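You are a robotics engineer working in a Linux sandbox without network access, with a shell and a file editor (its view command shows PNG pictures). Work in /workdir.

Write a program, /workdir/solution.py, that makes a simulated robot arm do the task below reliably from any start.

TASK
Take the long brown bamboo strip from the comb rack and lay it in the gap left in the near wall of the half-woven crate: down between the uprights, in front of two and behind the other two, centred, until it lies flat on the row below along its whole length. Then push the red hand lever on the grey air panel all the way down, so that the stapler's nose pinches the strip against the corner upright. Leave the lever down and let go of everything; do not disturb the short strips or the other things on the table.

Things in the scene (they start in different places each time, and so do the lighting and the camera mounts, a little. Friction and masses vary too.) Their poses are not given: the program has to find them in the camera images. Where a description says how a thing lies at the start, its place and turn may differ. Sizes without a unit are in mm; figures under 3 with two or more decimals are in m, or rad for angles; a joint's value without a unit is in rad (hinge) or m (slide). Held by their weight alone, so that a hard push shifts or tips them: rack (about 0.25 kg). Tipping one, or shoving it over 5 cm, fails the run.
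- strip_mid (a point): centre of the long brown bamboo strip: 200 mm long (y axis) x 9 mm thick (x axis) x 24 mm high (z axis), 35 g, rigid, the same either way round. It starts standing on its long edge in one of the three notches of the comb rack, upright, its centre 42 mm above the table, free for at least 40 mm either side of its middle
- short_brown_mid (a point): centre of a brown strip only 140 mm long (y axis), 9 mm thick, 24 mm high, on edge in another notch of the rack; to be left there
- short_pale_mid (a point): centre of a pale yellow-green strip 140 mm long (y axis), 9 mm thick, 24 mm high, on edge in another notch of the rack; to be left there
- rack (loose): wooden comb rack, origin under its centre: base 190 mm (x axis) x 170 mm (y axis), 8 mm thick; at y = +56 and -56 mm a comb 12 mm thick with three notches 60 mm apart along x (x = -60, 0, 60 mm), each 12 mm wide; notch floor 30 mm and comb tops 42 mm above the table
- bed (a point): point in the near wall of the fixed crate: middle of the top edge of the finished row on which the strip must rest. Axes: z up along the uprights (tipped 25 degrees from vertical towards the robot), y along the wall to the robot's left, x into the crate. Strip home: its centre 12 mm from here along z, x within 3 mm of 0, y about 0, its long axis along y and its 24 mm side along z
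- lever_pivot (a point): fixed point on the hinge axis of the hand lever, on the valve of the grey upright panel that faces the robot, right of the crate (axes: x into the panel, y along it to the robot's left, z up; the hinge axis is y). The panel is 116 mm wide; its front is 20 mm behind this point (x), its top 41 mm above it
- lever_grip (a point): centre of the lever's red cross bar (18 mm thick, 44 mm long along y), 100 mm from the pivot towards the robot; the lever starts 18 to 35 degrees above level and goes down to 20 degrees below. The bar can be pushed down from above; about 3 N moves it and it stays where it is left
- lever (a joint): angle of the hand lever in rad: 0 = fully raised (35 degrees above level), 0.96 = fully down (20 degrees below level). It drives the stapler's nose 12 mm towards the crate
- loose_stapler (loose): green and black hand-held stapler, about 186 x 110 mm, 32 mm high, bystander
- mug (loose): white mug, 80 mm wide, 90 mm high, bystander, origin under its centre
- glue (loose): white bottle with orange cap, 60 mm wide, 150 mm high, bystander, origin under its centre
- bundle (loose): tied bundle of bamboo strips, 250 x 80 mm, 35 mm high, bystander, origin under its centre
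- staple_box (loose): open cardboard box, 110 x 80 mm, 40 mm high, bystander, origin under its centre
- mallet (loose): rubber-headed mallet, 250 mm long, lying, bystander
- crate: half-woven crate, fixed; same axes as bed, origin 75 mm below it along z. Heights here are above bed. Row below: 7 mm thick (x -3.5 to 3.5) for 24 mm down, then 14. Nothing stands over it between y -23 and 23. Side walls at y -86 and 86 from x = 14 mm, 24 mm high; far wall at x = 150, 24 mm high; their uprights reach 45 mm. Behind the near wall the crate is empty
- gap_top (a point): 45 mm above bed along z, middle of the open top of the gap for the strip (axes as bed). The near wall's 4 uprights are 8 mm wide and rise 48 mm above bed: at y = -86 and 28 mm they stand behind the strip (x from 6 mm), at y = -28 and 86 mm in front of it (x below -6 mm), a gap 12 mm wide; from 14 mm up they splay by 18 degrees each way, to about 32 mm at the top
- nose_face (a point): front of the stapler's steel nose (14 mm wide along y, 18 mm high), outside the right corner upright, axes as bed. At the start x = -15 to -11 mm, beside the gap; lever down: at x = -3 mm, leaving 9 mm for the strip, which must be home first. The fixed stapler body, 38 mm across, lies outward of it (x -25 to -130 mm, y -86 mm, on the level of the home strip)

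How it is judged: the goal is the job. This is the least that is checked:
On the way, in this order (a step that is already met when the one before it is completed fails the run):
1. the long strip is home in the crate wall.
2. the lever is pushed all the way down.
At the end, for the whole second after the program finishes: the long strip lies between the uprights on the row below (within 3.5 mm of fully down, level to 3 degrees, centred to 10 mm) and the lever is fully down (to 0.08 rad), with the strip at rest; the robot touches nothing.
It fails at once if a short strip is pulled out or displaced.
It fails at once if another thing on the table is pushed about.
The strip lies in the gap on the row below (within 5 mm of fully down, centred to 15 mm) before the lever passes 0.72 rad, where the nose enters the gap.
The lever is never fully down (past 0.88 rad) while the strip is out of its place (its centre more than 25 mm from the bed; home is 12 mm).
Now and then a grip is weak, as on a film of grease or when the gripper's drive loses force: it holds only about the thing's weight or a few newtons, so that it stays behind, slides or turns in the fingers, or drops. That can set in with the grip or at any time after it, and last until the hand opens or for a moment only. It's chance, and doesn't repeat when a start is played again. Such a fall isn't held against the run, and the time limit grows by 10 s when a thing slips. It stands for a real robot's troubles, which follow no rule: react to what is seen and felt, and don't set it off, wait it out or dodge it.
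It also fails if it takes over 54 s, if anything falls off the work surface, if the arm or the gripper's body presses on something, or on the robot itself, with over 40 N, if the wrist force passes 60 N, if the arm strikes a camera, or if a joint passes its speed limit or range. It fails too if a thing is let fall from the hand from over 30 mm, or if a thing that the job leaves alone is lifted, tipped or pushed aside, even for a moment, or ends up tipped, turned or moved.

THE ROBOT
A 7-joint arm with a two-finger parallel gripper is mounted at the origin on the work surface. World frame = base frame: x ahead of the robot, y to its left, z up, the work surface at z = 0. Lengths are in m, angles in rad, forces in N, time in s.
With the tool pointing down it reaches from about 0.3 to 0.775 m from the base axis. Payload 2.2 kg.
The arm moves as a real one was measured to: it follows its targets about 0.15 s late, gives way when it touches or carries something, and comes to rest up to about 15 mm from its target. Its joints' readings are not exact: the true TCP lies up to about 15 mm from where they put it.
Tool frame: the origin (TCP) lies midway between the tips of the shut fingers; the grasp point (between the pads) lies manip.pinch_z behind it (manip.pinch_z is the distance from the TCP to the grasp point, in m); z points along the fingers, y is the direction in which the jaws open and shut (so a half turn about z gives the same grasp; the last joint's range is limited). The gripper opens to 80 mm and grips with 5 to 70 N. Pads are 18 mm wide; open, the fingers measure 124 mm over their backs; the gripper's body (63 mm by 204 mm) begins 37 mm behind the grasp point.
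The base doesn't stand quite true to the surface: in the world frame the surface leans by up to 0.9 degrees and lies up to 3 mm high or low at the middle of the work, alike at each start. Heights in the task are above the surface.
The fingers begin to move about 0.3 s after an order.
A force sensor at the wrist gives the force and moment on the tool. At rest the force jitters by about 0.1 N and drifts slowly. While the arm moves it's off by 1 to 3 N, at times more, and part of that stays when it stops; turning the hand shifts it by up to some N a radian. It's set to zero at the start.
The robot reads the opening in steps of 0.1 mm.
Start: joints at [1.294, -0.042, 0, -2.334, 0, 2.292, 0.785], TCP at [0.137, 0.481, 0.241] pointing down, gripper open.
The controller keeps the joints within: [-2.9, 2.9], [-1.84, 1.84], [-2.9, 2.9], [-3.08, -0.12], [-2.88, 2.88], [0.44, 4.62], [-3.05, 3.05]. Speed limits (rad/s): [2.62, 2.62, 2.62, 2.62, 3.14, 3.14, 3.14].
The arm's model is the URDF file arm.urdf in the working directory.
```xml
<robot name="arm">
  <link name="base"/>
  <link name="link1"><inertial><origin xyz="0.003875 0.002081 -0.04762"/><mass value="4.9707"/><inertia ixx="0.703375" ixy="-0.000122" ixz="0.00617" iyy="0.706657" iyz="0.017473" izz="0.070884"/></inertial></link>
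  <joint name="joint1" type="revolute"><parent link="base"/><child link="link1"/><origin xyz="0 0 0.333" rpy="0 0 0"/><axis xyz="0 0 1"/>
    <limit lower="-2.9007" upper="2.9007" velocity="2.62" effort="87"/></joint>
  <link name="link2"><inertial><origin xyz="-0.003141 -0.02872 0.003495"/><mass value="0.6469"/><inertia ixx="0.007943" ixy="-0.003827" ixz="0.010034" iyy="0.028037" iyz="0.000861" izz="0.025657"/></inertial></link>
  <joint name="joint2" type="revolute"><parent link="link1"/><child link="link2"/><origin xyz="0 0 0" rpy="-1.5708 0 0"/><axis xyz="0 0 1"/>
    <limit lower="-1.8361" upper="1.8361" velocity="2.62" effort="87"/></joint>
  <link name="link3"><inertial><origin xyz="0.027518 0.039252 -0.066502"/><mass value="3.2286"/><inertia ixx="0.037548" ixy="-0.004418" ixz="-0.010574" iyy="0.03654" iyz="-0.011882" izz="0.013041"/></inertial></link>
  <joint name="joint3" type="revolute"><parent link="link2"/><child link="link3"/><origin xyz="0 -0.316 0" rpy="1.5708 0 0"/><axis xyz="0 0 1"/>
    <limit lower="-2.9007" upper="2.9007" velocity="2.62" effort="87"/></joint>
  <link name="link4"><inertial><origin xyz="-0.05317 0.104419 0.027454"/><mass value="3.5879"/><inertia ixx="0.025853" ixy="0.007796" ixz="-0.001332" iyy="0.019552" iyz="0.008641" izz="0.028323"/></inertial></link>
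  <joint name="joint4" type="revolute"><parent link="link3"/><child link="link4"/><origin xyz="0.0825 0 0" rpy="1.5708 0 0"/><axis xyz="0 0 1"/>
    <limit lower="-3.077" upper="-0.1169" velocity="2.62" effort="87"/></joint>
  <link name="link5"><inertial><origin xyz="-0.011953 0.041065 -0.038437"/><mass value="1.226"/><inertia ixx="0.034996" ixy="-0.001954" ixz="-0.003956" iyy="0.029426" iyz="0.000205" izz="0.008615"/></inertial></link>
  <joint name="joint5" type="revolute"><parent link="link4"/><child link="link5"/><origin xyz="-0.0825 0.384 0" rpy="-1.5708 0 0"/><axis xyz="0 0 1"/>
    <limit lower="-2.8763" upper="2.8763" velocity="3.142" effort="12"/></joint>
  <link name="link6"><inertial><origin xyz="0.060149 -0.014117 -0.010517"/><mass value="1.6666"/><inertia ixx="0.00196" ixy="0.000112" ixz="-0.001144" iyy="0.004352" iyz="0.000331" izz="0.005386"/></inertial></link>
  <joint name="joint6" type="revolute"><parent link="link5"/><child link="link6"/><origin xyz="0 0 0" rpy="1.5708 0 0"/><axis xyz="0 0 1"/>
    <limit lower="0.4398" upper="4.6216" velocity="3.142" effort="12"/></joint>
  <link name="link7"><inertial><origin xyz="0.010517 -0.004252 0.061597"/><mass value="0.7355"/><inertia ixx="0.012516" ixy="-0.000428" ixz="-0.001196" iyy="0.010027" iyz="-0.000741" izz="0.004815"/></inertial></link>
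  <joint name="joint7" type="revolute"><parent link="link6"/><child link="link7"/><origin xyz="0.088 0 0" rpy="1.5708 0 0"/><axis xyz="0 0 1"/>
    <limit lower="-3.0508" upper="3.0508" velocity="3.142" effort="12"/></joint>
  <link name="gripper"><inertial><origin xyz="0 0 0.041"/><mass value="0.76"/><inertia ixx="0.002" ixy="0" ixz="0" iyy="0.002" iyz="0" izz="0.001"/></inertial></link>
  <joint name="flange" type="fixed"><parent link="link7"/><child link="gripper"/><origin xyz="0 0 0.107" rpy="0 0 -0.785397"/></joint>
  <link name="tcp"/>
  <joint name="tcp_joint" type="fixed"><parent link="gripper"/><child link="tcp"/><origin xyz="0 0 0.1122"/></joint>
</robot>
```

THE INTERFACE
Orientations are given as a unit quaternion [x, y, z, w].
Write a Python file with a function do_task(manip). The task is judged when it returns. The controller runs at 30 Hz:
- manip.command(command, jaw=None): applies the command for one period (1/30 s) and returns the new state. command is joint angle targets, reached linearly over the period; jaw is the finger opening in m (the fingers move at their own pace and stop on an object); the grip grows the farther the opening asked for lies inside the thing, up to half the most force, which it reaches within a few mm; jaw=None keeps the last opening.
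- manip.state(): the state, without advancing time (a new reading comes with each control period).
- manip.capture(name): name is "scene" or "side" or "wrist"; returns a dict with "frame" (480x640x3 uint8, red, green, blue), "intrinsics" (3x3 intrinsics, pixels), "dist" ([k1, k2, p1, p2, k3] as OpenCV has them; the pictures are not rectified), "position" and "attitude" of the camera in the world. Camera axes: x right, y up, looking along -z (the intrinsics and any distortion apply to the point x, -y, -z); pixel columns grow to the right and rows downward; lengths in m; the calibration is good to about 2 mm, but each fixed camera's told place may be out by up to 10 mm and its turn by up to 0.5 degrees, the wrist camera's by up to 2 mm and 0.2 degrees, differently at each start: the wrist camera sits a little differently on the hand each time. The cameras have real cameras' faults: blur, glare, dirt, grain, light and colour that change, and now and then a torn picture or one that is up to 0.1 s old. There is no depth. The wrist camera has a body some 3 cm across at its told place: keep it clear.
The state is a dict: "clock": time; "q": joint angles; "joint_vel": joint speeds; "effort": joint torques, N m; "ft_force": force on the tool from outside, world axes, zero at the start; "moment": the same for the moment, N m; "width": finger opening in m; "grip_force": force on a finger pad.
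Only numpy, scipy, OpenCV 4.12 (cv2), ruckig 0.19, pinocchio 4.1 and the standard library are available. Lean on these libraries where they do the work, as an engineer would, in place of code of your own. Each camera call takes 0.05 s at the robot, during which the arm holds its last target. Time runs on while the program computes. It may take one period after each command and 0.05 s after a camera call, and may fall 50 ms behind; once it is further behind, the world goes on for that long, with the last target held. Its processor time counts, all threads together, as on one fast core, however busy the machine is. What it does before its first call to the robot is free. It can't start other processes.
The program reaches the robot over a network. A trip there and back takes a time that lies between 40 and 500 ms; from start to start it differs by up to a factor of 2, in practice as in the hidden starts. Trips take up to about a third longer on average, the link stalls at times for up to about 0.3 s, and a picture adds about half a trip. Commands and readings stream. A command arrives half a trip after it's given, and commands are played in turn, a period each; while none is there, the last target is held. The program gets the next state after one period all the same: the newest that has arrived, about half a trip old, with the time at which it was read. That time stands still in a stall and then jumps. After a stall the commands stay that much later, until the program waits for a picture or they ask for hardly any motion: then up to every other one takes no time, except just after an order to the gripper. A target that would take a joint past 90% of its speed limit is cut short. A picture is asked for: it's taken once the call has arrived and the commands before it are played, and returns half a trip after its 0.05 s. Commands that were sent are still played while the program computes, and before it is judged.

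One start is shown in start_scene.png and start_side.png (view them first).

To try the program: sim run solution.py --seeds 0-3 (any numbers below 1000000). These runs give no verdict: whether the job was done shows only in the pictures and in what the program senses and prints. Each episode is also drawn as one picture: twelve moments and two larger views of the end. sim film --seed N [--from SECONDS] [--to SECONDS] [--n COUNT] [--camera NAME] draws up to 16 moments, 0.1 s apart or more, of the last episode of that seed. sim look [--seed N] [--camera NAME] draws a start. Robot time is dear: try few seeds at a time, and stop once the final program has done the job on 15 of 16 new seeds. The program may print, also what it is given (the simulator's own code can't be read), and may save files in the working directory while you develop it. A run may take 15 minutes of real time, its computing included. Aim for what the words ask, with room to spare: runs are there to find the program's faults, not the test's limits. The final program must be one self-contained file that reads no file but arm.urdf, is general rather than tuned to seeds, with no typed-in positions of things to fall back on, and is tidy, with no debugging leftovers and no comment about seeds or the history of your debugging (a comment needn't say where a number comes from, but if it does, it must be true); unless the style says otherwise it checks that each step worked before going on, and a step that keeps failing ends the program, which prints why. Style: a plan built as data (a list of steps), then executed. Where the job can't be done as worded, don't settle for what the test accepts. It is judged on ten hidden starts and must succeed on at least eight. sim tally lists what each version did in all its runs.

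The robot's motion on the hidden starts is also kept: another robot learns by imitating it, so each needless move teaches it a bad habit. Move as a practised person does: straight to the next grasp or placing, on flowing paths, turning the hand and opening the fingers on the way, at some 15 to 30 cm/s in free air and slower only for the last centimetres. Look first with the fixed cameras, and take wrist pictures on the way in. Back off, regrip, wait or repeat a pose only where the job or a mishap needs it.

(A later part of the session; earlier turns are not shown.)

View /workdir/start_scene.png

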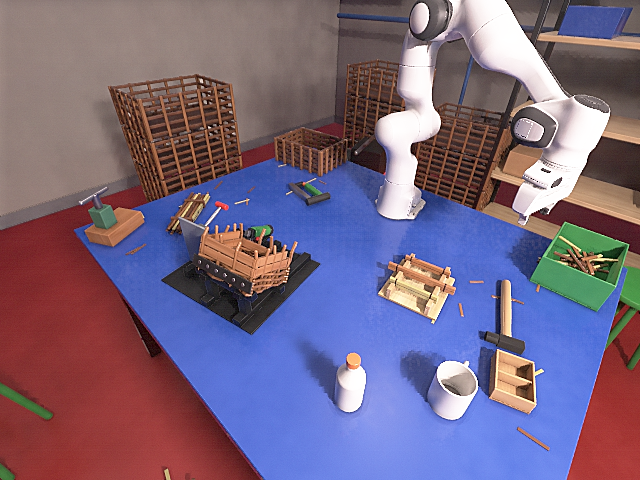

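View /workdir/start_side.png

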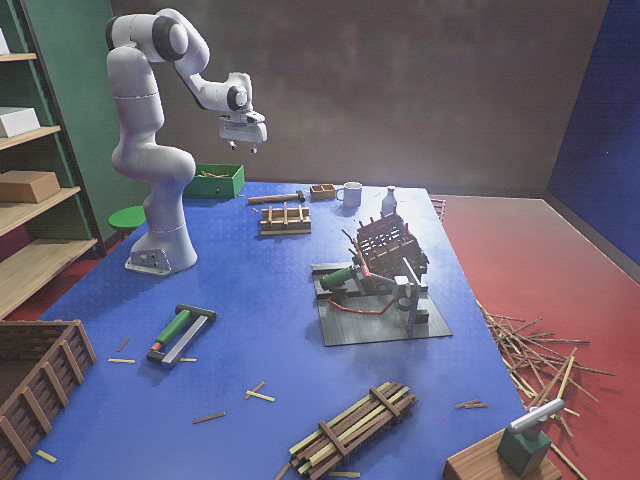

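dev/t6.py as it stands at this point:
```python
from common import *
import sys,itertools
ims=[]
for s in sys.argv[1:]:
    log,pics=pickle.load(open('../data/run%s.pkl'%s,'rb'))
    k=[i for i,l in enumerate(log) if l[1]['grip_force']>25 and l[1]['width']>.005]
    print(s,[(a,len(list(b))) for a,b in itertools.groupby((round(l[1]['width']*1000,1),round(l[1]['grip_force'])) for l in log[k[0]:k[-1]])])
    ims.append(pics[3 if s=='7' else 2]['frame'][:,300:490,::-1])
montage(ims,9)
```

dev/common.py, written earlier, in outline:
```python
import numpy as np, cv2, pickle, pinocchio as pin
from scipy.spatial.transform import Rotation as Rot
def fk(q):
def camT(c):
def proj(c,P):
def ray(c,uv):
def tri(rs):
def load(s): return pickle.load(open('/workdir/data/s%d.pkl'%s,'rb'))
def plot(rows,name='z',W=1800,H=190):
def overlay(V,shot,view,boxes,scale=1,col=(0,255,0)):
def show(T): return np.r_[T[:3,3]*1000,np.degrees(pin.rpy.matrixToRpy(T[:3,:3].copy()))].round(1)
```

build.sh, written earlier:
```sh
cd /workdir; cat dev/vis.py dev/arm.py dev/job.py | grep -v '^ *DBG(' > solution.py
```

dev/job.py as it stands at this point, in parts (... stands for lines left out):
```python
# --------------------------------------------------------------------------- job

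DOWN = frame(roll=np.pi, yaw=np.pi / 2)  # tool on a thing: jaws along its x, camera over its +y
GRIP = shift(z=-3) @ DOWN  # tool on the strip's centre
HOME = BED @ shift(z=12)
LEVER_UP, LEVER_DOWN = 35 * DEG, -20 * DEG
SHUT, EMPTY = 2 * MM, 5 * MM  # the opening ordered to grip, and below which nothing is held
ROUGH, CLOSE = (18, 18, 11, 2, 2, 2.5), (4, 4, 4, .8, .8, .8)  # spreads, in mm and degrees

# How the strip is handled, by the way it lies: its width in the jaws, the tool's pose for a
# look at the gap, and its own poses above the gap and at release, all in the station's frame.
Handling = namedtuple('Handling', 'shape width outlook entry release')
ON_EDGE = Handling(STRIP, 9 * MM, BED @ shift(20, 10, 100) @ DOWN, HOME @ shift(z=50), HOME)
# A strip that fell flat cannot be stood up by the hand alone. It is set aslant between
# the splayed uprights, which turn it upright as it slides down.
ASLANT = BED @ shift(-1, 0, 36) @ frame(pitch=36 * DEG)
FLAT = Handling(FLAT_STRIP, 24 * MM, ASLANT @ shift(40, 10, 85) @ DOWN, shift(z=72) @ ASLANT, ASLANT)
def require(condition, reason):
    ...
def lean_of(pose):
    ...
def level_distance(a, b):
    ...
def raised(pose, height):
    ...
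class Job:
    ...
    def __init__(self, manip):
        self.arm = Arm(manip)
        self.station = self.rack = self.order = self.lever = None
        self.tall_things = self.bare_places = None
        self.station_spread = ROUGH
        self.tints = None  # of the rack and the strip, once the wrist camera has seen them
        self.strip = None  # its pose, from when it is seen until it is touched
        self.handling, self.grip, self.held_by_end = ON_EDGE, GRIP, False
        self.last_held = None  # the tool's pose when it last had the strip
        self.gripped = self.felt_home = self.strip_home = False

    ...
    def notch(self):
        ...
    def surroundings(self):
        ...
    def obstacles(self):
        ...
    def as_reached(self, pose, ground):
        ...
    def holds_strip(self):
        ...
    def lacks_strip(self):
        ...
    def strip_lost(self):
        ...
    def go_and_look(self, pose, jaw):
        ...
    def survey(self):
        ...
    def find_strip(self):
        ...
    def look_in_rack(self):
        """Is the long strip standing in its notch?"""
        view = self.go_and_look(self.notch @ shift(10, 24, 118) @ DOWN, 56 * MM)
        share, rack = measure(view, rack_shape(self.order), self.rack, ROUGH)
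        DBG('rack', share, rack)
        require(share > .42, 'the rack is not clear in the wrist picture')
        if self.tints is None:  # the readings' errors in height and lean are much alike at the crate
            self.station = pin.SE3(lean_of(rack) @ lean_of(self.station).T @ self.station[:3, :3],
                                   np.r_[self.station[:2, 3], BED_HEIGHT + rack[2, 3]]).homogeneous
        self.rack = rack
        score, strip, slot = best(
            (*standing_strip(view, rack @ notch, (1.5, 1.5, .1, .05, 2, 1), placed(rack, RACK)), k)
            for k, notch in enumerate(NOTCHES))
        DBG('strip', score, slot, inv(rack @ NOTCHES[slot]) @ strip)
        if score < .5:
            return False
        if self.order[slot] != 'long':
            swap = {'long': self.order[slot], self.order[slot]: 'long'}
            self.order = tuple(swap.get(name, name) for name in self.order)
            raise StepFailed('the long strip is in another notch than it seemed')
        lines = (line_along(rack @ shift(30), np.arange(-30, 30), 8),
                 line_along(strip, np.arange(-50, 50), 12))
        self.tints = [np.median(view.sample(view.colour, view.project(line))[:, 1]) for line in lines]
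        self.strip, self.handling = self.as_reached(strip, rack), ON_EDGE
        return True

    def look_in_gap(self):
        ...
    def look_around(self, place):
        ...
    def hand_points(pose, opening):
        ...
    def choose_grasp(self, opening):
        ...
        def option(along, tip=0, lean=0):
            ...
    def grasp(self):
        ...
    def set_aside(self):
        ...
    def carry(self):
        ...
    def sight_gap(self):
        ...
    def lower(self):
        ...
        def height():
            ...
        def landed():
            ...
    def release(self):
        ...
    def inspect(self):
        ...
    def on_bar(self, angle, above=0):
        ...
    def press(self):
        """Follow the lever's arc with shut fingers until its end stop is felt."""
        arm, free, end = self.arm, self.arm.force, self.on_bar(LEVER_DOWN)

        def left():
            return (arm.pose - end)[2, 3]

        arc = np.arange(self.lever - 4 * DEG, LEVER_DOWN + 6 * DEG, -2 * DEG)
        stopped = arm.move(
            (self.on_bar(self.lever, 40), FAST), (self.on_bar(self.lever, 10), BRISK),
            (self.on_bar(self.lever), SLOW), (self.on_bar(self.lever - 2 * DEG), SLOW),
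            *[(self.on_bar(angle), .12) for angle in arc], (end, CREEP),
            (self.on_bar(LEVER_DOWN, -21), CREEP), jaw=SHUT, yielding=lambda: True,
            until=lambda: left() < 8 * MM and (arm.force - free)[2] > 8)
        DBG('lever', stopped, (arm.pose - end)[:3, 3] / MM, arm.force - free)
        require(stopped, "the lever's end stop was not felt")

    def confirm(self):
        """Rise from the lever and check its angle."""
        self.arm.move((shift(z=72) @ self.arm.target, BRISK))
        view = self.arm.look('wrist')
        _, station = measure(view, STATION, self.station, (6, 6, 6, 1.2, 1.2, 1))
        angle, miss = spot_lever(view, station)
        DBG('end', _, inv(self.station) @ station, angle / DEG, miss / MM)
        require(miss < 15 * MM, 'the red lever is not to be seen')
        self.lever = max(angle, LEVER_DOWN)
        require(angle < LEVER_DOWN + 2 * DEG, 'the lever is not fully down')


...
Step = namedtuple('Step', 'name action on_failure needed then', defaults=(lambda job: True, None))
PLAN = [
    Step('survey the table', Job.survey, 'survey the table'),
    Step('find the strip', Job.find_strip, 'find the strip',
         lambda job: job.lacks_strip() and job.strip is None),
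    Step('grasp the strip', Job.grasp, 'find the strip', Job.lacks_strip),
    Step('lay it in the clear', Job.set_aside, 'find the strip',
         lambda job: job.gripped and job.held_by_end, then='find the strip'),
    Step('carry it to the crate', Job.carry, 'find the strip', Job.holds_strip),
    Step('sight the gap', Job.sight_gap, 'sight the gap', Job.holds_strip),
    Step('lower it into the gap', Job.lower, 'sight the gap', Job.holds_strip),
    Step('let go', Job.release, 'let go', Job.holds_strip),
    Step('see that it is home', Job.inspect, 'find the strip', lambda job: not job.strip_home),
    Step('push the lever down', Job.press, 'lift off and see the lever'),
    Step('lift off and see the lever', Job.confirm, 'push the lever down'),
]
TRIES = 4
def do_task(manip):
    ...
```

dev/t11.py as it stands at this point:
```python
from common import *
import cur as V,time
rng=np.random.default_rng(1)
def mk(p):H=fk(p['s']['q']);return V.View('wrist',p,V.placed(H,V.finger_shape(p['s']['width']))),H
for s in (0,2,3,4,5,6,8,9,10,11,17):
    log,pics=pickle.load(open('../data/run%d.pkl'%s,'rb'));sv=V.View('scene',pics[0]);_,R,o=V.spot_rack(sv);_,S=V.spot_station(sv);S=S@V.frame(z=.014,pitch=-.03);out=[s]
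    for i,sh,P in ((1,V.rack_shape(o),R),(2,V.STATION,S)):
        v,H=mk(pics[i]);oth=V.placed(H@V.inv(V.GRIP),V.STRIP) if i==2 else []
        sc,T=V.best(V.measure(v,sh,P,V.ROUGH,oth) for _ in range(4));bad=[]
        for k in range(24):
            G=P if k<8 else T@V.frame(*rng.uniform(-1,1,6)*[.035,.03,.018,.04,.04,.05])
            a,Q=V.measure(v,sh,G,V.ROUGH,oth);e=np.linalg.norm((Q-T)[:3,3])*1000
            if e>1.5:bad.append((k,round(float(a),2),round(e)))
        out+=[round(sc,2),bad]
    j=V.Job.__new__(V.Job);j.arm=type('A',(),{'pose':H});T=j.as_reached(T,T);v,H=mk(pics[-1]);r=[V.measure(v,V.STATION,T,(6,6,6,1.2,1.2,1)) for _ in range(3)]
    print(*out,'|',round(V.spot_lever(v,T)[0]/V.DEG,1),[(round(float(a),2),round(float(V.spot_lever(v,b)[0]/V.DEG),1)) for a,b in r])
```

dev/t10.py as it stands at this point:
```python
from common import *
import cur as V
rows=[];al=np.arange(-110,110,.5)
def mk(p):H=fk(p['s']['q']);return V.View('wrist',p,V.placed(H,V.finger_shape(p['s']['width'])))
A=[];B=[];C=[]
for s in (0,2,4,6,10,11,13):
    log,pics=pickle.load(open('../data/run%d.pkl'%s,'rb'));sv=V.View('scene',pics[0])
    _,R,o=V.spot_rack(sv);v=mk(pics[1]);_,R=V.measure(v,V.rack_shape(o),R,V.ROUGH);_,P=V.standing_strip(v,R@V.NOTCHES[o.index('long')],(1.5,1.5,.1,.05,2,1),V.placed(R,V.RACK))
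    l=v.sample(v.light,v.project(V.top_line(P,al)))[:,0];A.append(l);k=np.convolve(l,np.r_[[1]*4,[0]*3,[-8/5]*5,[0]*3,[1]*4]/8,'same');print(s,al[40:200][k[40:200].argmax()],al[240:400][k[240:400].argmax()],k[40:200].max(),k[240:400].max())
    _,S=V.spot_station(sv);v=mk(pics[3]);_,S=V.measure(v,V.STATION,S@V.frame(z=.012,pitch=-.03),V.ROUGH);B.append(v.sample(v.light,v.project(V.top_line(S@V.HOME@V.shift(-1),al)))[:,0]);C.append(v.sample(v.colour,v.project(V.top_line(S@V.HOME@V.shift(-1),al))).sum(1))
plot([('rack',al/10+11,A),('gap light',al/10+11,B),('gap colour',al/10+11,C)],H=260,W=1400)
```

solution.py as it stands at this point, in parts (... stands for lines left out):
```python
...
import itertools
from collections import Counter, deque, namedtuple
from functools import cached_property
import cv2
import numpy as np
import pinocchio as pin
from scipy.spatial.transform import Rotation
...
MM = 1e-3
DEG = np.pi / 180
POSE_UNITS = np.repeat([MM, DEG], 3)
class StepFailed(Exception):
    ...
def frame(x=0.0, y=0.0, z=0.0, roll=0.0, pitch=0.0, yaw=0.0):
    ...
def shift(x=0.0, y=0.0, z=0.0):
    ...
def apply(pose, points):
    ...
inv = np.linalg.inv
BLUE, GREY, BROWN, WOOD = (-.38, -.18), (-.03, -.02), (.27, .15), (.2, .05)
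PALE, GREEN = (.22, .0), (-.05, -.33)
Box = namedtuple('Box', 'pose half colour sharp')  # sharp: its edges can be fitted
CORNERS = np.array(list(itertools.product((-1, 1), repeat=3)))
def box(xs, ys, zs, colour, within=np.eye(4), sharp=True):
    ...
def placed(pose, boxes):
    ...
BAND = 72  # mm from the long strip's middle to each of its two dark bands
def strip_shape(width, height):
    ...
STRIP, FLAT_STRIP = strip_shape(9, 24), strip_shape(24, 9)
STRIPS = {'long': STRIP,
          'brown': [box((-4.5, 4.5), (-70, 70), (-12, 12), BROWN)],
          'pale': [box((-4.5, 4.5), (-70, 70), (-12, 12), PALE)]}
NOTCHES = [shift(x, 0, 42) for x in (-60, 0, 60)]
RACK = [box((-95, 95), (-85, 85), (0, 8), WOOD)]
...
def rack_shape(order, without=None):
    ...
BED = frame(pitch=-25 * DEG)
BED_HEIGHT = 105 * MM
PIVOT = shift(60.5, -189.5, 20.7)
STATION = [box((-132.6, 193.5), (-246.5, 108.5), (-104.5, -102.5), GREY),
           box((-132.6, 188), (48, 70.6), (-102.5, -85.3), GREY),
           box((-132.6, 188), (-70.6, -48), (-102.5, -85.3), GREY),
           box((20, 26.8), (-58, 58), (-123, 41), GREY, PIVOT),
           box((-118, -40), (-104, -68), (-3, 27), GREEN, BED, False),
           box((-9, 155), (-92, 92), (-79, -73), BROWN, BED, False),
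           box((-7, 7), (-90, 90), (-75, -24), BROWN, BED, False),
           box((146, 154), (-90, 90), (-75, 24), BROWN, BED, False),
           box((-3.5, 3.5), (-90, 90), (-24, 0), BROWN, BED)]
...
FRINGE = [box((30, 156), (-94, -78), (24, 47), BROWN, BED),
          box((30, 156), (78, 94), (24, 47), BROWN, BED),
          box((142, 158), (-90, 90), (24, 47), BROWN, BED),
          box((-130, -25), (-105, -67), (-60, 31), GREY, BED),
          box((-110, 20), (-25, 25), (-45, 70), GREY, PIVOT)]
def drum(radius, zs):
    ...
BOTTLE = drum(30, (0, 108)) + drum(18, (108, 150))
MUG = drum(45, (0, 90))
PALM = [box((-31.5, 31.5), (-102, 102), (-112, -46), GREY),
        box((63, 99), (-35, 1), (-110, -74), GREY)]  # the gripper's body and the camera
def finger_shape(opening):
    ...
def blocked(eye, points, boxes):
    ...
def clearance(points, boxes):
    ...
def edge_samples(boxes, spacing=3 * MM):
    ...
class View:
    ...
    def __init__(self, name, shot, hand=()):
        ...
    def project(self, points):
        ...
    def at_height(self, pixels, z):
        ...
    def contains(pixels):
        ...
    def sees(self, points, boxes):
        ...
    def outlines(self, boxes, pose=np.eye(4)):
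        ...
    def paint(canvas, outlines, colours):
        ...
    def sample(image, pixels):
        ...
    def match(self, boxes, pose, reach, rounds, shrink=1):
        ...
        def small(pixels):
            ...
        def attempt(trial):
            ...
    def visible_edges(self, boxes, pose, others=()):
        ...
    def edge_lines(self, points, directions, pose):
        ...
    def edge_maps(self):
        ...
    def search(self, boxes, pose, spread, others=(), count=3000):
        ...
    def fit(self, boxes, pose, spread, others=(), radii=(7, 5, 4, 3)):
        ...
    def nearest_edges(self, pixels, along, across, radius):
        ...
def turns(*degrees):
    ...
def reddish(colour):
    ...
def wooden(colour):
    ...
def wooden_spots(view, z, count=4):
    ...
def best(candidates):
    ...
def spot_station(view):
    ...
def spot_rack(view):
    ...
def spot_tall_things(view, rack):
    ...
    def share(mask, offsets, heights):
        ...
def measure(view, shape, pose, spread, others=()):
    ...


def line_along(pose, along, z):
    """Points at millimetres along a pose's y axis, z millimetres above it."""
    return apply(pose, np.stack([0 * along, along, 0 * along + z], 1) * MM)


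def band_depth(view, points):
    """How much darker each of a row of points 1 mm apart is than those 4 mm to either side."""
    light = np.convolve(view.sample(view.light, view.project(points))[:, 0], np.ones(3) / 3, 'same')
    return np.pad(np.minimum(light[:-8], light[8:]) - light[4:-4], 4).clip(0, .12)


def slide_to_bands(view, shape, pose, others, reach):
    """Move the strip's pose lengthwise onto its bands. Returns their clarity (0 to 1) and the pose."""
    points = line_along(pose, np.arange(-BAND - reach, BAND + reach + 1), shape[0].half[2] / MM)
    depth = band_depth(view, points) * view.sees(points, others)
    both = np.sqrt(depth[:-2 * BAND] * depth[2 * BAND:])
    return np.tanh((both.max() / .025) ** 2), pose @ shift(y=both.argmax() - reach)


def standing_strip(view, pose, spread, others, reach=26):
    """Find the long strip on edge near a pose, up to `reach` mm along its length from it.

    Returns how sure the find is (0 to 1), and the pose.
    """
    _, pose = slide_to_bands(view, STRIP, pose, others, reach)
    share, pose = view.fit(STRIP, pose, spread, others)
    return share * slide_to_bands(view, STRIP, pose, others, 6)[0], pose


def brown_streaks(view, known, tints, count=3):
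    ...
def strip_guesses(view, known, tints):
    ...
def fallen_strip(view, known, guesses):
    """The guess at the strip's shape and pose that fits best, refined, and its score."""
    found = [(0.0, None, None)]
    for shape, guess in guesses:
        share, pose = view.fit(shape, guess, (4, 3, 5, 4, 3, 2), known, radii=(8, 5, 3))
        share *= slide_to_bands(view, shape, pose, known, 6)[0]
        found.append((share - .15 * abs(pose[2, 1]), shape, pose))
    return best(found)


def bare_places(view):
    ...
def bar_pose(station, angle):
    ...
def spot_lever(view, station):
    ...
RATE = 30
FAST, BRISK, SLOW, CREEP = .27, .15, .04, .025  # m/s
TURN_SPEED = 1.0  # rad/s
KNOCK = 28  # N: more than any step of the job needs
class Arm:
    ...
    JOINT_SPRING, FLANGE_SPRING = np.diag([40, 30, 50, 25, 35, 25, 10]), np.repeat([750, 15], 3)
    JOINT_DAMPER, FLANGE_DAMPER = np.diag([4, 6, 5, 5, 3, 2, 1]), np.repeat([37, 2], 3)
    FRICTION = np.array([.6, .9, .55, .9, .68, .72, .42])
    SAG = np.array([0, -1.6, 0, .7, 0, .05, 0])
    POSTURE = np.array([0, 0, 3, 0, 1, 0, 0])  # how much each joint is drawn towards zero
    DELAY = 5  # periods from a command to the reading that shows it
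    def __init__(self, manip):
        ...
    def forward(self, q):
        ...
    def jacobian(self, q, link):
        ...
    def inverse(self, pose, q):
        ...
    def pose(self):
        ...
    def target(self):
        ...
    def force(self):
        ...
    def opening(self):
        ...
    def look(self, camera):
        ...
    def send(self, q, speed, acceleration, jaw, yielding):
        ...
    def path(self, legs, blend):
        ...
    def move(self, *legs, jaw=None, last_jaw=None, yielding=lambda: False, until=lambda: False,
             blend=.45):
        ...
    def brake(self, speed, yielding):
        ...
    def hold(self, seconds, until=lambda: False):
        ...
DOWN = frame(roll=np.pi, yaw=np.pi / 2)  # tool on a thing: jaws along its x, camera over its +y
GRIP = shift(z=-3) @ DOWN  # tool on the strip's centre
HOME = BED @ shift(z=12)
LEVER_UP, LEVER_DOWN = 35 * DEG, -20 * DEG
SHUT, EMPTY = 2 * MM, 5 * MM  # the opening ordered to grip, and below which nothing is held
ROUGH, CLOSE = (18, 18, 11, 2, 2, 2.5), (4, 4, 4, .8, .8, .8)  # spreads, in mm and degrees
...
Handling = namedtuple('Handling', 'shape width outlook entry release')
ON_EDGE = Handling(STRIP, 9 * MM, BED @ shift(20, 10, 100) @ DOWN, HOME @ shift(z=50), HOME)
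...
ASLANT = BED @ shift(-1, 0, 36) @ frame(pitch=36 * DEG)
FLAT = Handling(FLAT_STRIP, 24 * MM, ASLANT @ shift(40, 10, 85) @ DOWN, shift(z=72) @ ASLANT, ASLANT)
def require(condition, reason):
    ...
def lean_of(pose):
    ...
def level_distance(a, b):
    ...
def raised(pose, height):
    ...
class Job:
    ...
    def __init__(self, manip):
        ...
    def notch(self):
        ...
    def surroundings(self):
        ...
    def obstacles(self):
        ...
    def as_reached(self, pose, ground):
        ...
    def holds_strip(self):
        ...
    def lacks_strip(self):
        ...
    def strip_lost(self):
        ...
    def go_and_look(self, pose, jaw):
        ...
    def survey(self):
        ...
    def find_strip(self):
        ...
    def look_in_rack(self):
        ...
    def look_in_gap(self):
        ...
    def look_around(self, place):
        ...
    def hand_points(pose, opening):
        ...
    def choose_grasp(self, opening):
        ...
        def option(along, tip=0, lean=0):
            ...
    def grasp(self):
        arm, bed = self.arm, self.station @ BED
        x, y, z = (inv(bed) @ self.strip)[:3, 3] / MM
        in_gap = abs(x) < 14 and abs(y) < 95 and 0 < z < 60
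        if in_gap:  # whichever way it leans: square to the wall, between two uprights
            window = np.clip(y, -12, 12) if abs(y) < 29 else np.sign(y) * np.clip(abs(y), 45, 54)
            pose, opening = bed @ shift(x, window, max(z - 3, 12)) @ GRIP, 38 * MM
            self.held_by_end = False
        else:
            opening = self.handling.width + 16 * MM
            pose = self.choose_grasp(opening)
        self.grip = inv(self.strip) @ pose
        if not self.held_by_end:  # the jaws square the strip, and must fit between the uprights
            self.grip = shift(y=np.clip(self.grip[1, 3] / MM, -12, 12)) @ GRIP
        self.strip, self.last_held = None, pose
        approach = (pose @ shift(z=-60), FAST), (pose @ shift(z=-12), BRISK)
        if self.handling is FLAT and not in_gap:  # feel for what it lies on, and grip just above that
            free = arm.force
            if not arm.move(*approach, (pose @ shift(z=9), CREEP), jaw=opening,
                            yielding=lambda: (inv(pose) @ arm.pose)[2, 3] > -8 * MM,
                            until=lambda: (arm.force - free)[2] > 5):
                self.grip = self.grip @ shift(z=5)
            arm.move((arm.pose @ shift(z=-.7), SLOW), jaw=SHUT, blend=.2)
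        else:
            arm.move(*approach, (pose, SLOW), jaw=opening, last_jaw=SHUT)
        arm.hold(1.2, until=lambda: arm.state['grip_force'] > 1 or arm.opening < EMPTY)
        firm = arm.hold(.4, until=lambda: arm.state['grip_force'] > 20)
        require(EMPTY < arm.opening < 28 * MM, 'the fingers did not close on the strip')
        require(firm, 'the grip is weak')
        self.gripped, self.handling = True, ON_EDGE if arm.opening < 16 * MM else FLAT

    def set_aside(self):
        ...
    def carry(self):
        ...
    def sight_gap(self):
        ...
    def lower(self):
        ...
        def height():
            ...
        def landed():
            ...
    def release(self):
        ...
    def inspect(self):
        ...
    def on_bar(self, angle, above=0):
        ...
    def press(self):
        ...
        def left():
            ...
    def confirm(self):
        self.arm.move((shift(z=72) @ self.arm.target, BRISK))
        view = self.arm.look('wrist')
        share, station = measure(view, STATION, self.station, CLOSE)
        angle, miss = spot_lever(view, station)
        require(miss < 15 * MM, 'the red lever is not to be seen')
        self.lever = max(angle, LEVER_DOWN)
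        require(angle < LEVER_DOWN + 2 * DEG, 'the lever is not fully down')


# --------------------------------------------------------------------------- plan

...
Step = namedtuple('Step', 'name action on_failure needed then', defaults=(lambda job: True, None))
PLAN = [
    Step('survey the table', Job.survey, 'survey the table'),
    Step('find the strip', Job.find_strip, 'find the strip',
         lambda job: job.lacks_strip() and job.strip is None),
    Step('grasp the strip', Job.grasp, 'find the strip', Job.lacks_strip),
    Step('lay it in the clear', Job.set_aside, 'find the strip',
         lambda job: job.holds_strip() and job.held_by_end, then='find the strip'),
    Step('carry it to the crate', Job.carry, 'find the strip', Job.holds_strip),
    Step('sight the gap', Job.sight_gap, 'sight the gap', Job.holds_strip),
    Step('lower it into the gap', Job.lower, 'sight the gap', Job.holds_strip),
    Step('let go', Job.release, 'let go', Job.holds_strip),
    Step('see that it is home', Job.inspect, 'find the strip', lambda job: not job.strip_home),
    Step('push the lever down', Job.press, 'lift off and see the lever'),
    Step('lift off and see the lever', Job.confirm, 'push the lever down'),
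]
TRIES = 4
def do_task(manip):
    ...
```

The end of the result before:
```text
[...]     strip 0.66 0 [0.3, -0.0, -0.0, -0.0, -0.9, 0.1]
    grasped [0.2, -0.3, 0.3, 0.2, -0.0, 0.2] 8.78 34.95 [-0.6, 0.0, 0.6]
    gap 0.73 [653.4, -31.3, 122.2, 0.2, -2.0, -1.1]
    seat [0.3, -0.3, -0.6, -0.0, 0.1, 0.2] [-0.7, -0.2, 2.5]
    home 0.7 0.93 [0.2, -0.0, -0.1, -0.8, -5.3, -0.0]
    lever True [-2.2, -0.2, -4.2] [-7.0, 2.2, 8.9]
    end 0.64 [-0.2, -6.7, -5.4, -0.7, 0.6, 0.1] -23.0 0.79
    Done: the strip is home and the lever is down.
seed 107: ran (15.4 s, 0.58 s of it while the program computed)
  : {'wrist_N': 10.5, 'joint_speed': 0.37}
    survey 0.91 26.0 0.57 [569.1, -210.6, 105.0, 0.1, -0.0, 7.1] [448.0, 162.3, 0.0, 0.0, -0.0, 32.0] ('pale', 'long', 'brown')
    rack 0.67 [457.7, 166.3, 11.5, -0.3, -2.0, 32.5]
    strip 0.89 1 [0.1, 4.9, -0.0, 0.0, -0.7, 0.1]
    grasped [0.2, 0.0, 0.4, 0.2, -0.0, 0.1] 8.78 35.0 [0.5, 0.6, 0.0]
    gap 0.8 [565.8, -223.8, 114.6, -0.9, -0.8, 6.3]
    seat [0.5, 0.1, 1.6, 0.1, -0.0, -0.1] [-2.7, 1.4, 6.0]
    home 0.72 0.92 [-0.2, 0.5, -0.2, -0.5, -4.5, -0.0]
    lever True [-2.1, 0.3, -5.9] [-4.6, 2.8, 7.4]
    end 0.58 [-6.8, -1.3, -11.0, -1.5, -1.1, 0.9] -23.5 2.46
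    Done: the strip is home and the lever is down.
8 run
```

```bash
cd /workdir/dev; python3 - <<'E'
def rep(s,a,b):
    assert a in s,a
    return s.replace(a,b)
s=open('job.py').read()
s=rep(s,'''ROUGH, CLOSE = (18, 18, 11, 2, 2, 2.5), (4, 4, 4, .8, .8, .8)  # spreads, in mm and degrees
''','''# How far a pose may be out, in mm and degrees.
WIDE, ROUGH, CLOSE = (26, 20, 12, 2, 2, 2.5), (16, 16, 8, 1.7, 1.7, 2), (5, 5, 5, 1, 1, .5)
''').replace("self.rack, ROUGH)","self.rack, WIDE)").replace("(6, 6, 6, 1.2, 1.2, 1)","CLOSE")
s=rep(s,'''        if self.tints is None:  # the readings' errors in height and lean are much alike at the crate
            self.station = pin.SE3(lean_of(rack) @ lean_of(self.station).T @ self.station[:3, :3],
                                   np.r_[self.station[:2, 3], BED_HEIGHT + rack[2, 3]]).homogeneous
''','''        if self.station_spread is ROUGH:  # much of the error found here also holds at the crate
            self.station[:3, :3] = lean_of(rack) @ lean_of(self.rack).T @ self.station[:3, :3]
            self.station[:3, 3] += (rack - self.rack)[:3, 3] * (.5, .5, 1)
''')
s=rep(s,"self.gripped = self.felt_home = self.strip_home = False","self.gripped = self.felt_home = self.strip_home = self.felt_stop = False").replace("stopped = arm.move(","self.felt_stop = arm.move(").replace("'lever', stopped","'lever', self.felt_stop").replace("require(stopped,","require(self.felt_stop,")
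a=s.index("        _, station = measure");b=s.index("\n\n# ---",a)
s=s[:a]+'''        share, station = measure(view, STATION, self.station, CLOSE)
        angle, miss = spot_lever(view, station)
        DBG('end', share, inv(self.station) @ station, angle / DEG, miss / MM)
        if share > .4 and miss < 15 * MM:
            self.lever = max(angle, LEVER_DOWN)
            require(angle < LEVER_DOWN + 2 * DEG, 'the lever is not fully down')
        else:
            require(self.felt_stop, 'the lever was neither felt nor seen to be down')
'''+s[b:]
open('job.py','w').write(s)
E
cat vis.py arm.py job.py dbg.py > cur.py; export OMP_NUM_THREADS=1
sed -i 's/for s in (0,2,3,4,5,6,8,9,10,11,17)/for s in (0,10,11,100,101,102,103,104,105,106,107)/; s/V.ROUGH/(V.WIDE if i==1 else V.ROUGH)/g; s/\[.035,.03,.018,.04,.04,.05\]/([.052,.035,.022,.05,.05,.05] if i==1 else [.028,.028,.012,.04,.04,.04])/; s/(6,6,6,1.2,1.2,1)/V.CLOSE/' t11.py; python3 t11.py; python3 t6.py 100 101 102 103 104 105 106 107
cat > t12.py <<'E'
from common import *
import cur as V
def mk(p):H=fk(p['s']['q']);return V.View('wrist',p,V.placed(H,V.finger_shape(p['s']['width'])))
log,pics=pickle.load(open('../data/run18.pkl','rb'));p=pics[5];v=mk(p);kn=V.placed(V.frame(.623,-.123,.114,yaw=-.216),V.STATION)
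im=overlay(V,p,v,[]);
for b in V.brown_streaks(v,kn,(.04,.13)):
    for u in b:cv2.circle(im,tuple(u.astype(int)),5,(0,255,0))
r=[V.fallen_strip(v,kn,[g]) for g in V.strip_guesses(v,kn,(.04,.13))];r.sort(key=lambda x:-x[0])
for a,s,P in r[:5]:print(round(a,2),s is V.STRIP,show(P))
l2,p2=pickle.load(open('../data/run102.pkl','rb'))
montage([im,overlay(V,p,v,V.placed(r[0][2],r[0][1])),p2[-1]['frame'][...,::-1]],3)
E
python3 t12.py
```

View /workdir/pics/z.png

```text
0 0.63 [] 0.72 [] | -14.5 [(0.56, -23.0), (0.56, -22.5), (0.56, -23.0)]
10 0.65 [] 0.84 [] | -16.5 [(0.62, -22.5), (0.5, -20.5), (0.61, -22.5)]
11 0.65 [] 0.77 [] | -18.5 [(0.5, -21.0), (0.6, -22.0), (0.5, -21.5)]
100 0.62 [] 0.73 [] | -16.5 [(0.63, -21.5), (0.65, -21.5), (0.64, -22.0)]
101 0.7 [] 0.8 [] | -19.0 [(0.65, -21.5), (0.63, -22.0), (0.64, -21.5)]
102 0.63 [] 0.74 [] | -14.5 [(0.27, -28.0), (0.26, -28.0), (0.28, -28.5)]
103 0.64 [] 0.72 [] | -20.5 [(0.48, -24.0), (0.45, -19.5), (0.46, -21.0)]
104 0.66 [] 0.75 [] | -17.0 [(0.48, -22.0), (0.53, -22.5), (0.49, -22.0)]
105 0.7 [] 0.79 [] | -18.5 [(0.44, -21.5), (0.62, -21.0), (0.55, -24.0)]
106 0.62 [] 0.75 [] | -19.0 [(0.57, -22.5), (0.58, -22.5), (0.57, -22.0)]
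107 0.69 [] 0.81 [] | -22.0 [(0.59, -23.5), (0.6, -24.5), (0.56, -24.5)]
100 [((8.8, 35), 115)]
101 [((8.8, 35), 124)]
102 [((8.8, 35), 116)]
103 [((8.8, 35), 122)]
104 [((8.8, 35), 12), ((8.8, 24), 1), ((8.9, 21), 1), ((8.9, 20), 96), ((8.8, 35), 15)]
105 [((8.8, 35), 114)]
106 [((8.8, 35), 115)]
107 [((8.8, 34), 1), ((8.8, 35), 121)]
0.79 True [368.4  23.7  67.    0.    1.9   0.7]
0.78 True [368.4  23.7  67.    0.    2.    0.7]
0.78 True [368.5  23.7  67.    0.1   2.    0.7]
0.71 True [369.7  19.7  54.5  -8.2   3.1  -0.5]
0.71 True [369.7  19.7  54.5  -8.2   3.1  -0.5]
```

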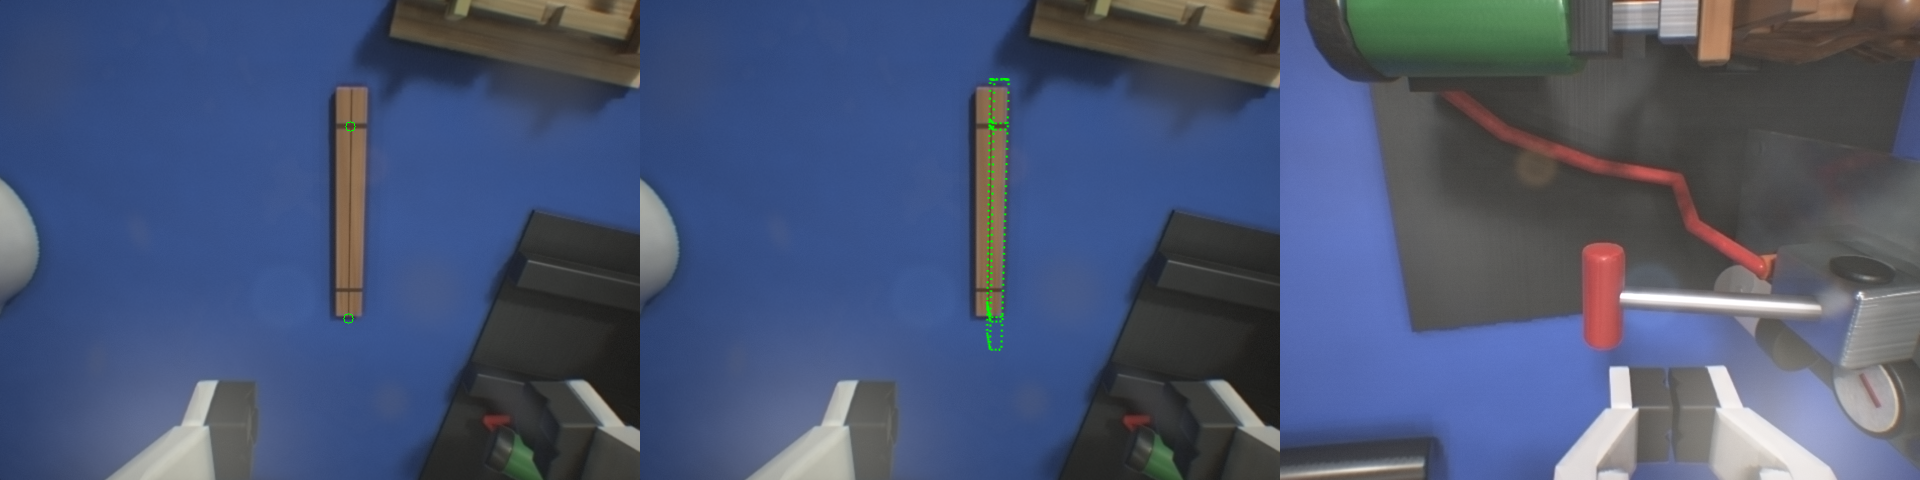

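```bash
cd /workdir/dev; python3 - <<'E'
def rep(s,a,b):
    assert a in s,a
    return s.replace(a,b)
s=open('vis.py').read()
a=s.index("def band_depth");b=s.index("def slide_to_bands")
s=s[:a]+'''def band_depth(view, points):
    """How much darker each of a row of points 1 mm apart is than like-coloured ones to either side."""
    pixels = view.project(points)
    light = np.convolve(view.sample(view.light, pixels)[:, 0], np.ones(3) / 3, 'same')
    warmth = view.sample(view.colour, pixels)[:, 0]
    alike = abs(warmth[:-10] - warmth[10:]) < .15
    return np.pad((np.minimum(light[1:-9], light[9:-1]) - light[5:-5]) * alike, 5).clip(0, .12)


'''+s[b:]
s=s.replace("others, 6)[0]","others, 7)[0]").replace("known, 6)[0]","known, 7)[0]")
open('vis.py','w').write(s)
s=open('job.py').read()
s=rep(s,"pose @ shift(z=9), CREEP","pose @ shift(z=12), CREEP").replace("self.grip @ shift(z=5)","self.grip @ shift(z=7)")
open('job.py','w').write(s)
E
cat vis.py arm.py job.py dbg.py > cur.py; export OMP_NUM_THREADS=1; python3 t12.py | head -2
python3 - <<'E'
from common import *
import cur as V
def mk(p):H=fk(p['s']['q']);return V.View('wrist',p,V.placed(H,V.finger_shape(p['s']['width'])))
for s in (0,2,4,6,10,11,17,100,101,102,103,104,105,106,107,9013):
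    log,pics=pickle.load(open('../data/run%d.pkl'%s,'rb'));sv=V.View('scene',pics[0])
    _,R,o=V.spot_rack(sv);v=mk(pics[1]);_,R=V.measure(v,V.rack_shape(o),R,V.WIDE);a=[V.standing_strip(v,R@n,(1.5,1.5,.1,.05,2,1),V.placed(R,V.RACK))[0] for n in V.NOTCHES]
    _,S=V.spot_station(sv);v=mk(pics[3]);_,S=V.measure(v,V.STATION,S@V.frame(z=.012,pitch=-.03),V.WIDE);print(s,np.round(a,2),round(V.standing_strip(v,S@V.HOME,(2,2,3,2,5,1),V.placed(S,V.STATION))[0],2),end=' | ')
E
sh build.sh; cd ..; grep -nE "DBG|seed" solution.py; echo; sim run solution.py --seeds 2000-2015 | grep -v "printed:" | sed "s/peaks.*limit)//" | tee data/final.txt | grep -v drawn
```

```text
0.83 False [365.5  21.5  37.    7.8   0.4   1.3]
0.83 False [365.5  21.5  37.    7.8   0.4   1.3]
0 [0.   0.   0.73] 0.8 | 2 [0.82 0.   0.  ] 0.94 | 4 [0.79 0.   0.  ] 0.94 | 6 [0.77 0.   0.  ] 0.84 | 10 [0.   0.75 0.  ] 0.92 | 11 [0.   0.   0.83] 0.91 | 17 [0.   0.   0.86] 0.86 | 100 [0.   0.   0.78] 0.73 | 101 [0.   0.   0.78] 0.85 | 102 [0.   0.   0.76] 0.94 | 103 [0.   0.   0.73] 0.88 | 104 [0.   0.77 0.01] 0.91 | 105 [0.02 0.79 0.  ] 0.94 | 106 [0.67 0.01 0.  ] 0.87 | 107 [0.   0.89 0.  ] 0.9 | 9013 [0.78 0.   0.  ] 0.0 | 
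seed 2000: ran (15.22 s, 0.53 s of it while the program computed)
  : {'wrist_N': 11.69, 'joint_speed': 0.46}
    Done: the strip is home and the lever is down.
seed 2001: ran (16.27 s, 0.56 s of it while the program computed)
  : {'wrist_N': 14.93, 'joint_speed': 0.35}
    Done: the strip is home and the lever is down.
seed 2002: ran (14.95 s, 0.55 s of it while the program computed)
  : {'wrist_N': 11.9, 'joint_speed': 0.32}
    Done: the strip is home and the lever is down.
seed 2003: ran (15.17 s, 0.55 s of it while the program computed)
  : {'wrist_N': 11.04, 'joint_speed': 0.41}
    Done: the strip is home and the lever is down.
seed 2004: ran (15.63 s, 0.53 s of it while the program computed)
  : {'wrist_N': 9.64, 'joint_speed': 0.44}
    Done: the strip is home and the lever is down.
seed 2005: ran (14.32 s, 0.53 s of it while the program computed)
  : {'wrist_N': 13.23, 'joint_speed': 0.31}
    Done: the strip is home and the lever is down.
seed 2006: ran (15.58 s, 0.5 s of it while the program computed)
  : {'wrist_N': 11.43, 'joint_speed': 0.5}
    Done: the strip is home and the lever is down.
seed 2007: ran (14.37 s, 0.54 s of it while the program computed)
  : {'wrist_N': 15.83, 'joint_speed': 0.6}
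    Done: the strip is home and the lever is down.
seed 2008: ran (15.32 s, 0.53 s of it while the program computed)
  : {'wrist_N': 15.94, 'joint_speed': 0.44}
    Done: the strip is home and the lever is down.
seed 2009: ran (19.09 s, 0.59 s of it while the program computed)
  : {'wrist_N': 10.88, 'joint_speed': 0.61}
    After "carry it to the crate": the strip slipped out of the fingers. Going on from "find the strip".
    Done: the strip is home and the lever is down.
seed 2010: ran (14.78 s, 0.52 s of it while the program computed)
  : {'wrist_N': 13.77, 'joint_speed': 0.5}
    Done: the strip is home and the lever is down.
seed 2011: ran (15.62 s, 0.53 s of it while the program computed)
  : {'wrist_N': 11.69, 'joint_speed': 0.35}
    Done: the strip is home and the lever is down.
seed 2012: ran (14.83 s, 0.56 s of it while the program computed)
  : {'wrist_N': 10.98, 'joint_speed': 0.42}
    Done: the strip is home and the lever is down.
seed 2013: ran (15.59 s, 0.53 s of it while the program computed)
  : {'wrist_N': 11.11, 'joint_speed': 0.47}
    Done: the strip is home and the lever is down.
seed 2014: ran (14.92 s, 0.5 s of it while the program computed)
  : {'wrist_N': 11.55, 'joint_speed': 0.3}
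    Done: the strip is home and the lever is down.
seed 2015: ran (14.93 s, 0.47 s of it while the program computed)
  : {'wrist_N': 12.17, 'joint_speed': 0.5}
    Done: the strip is home and the lever is down.
16 run
```

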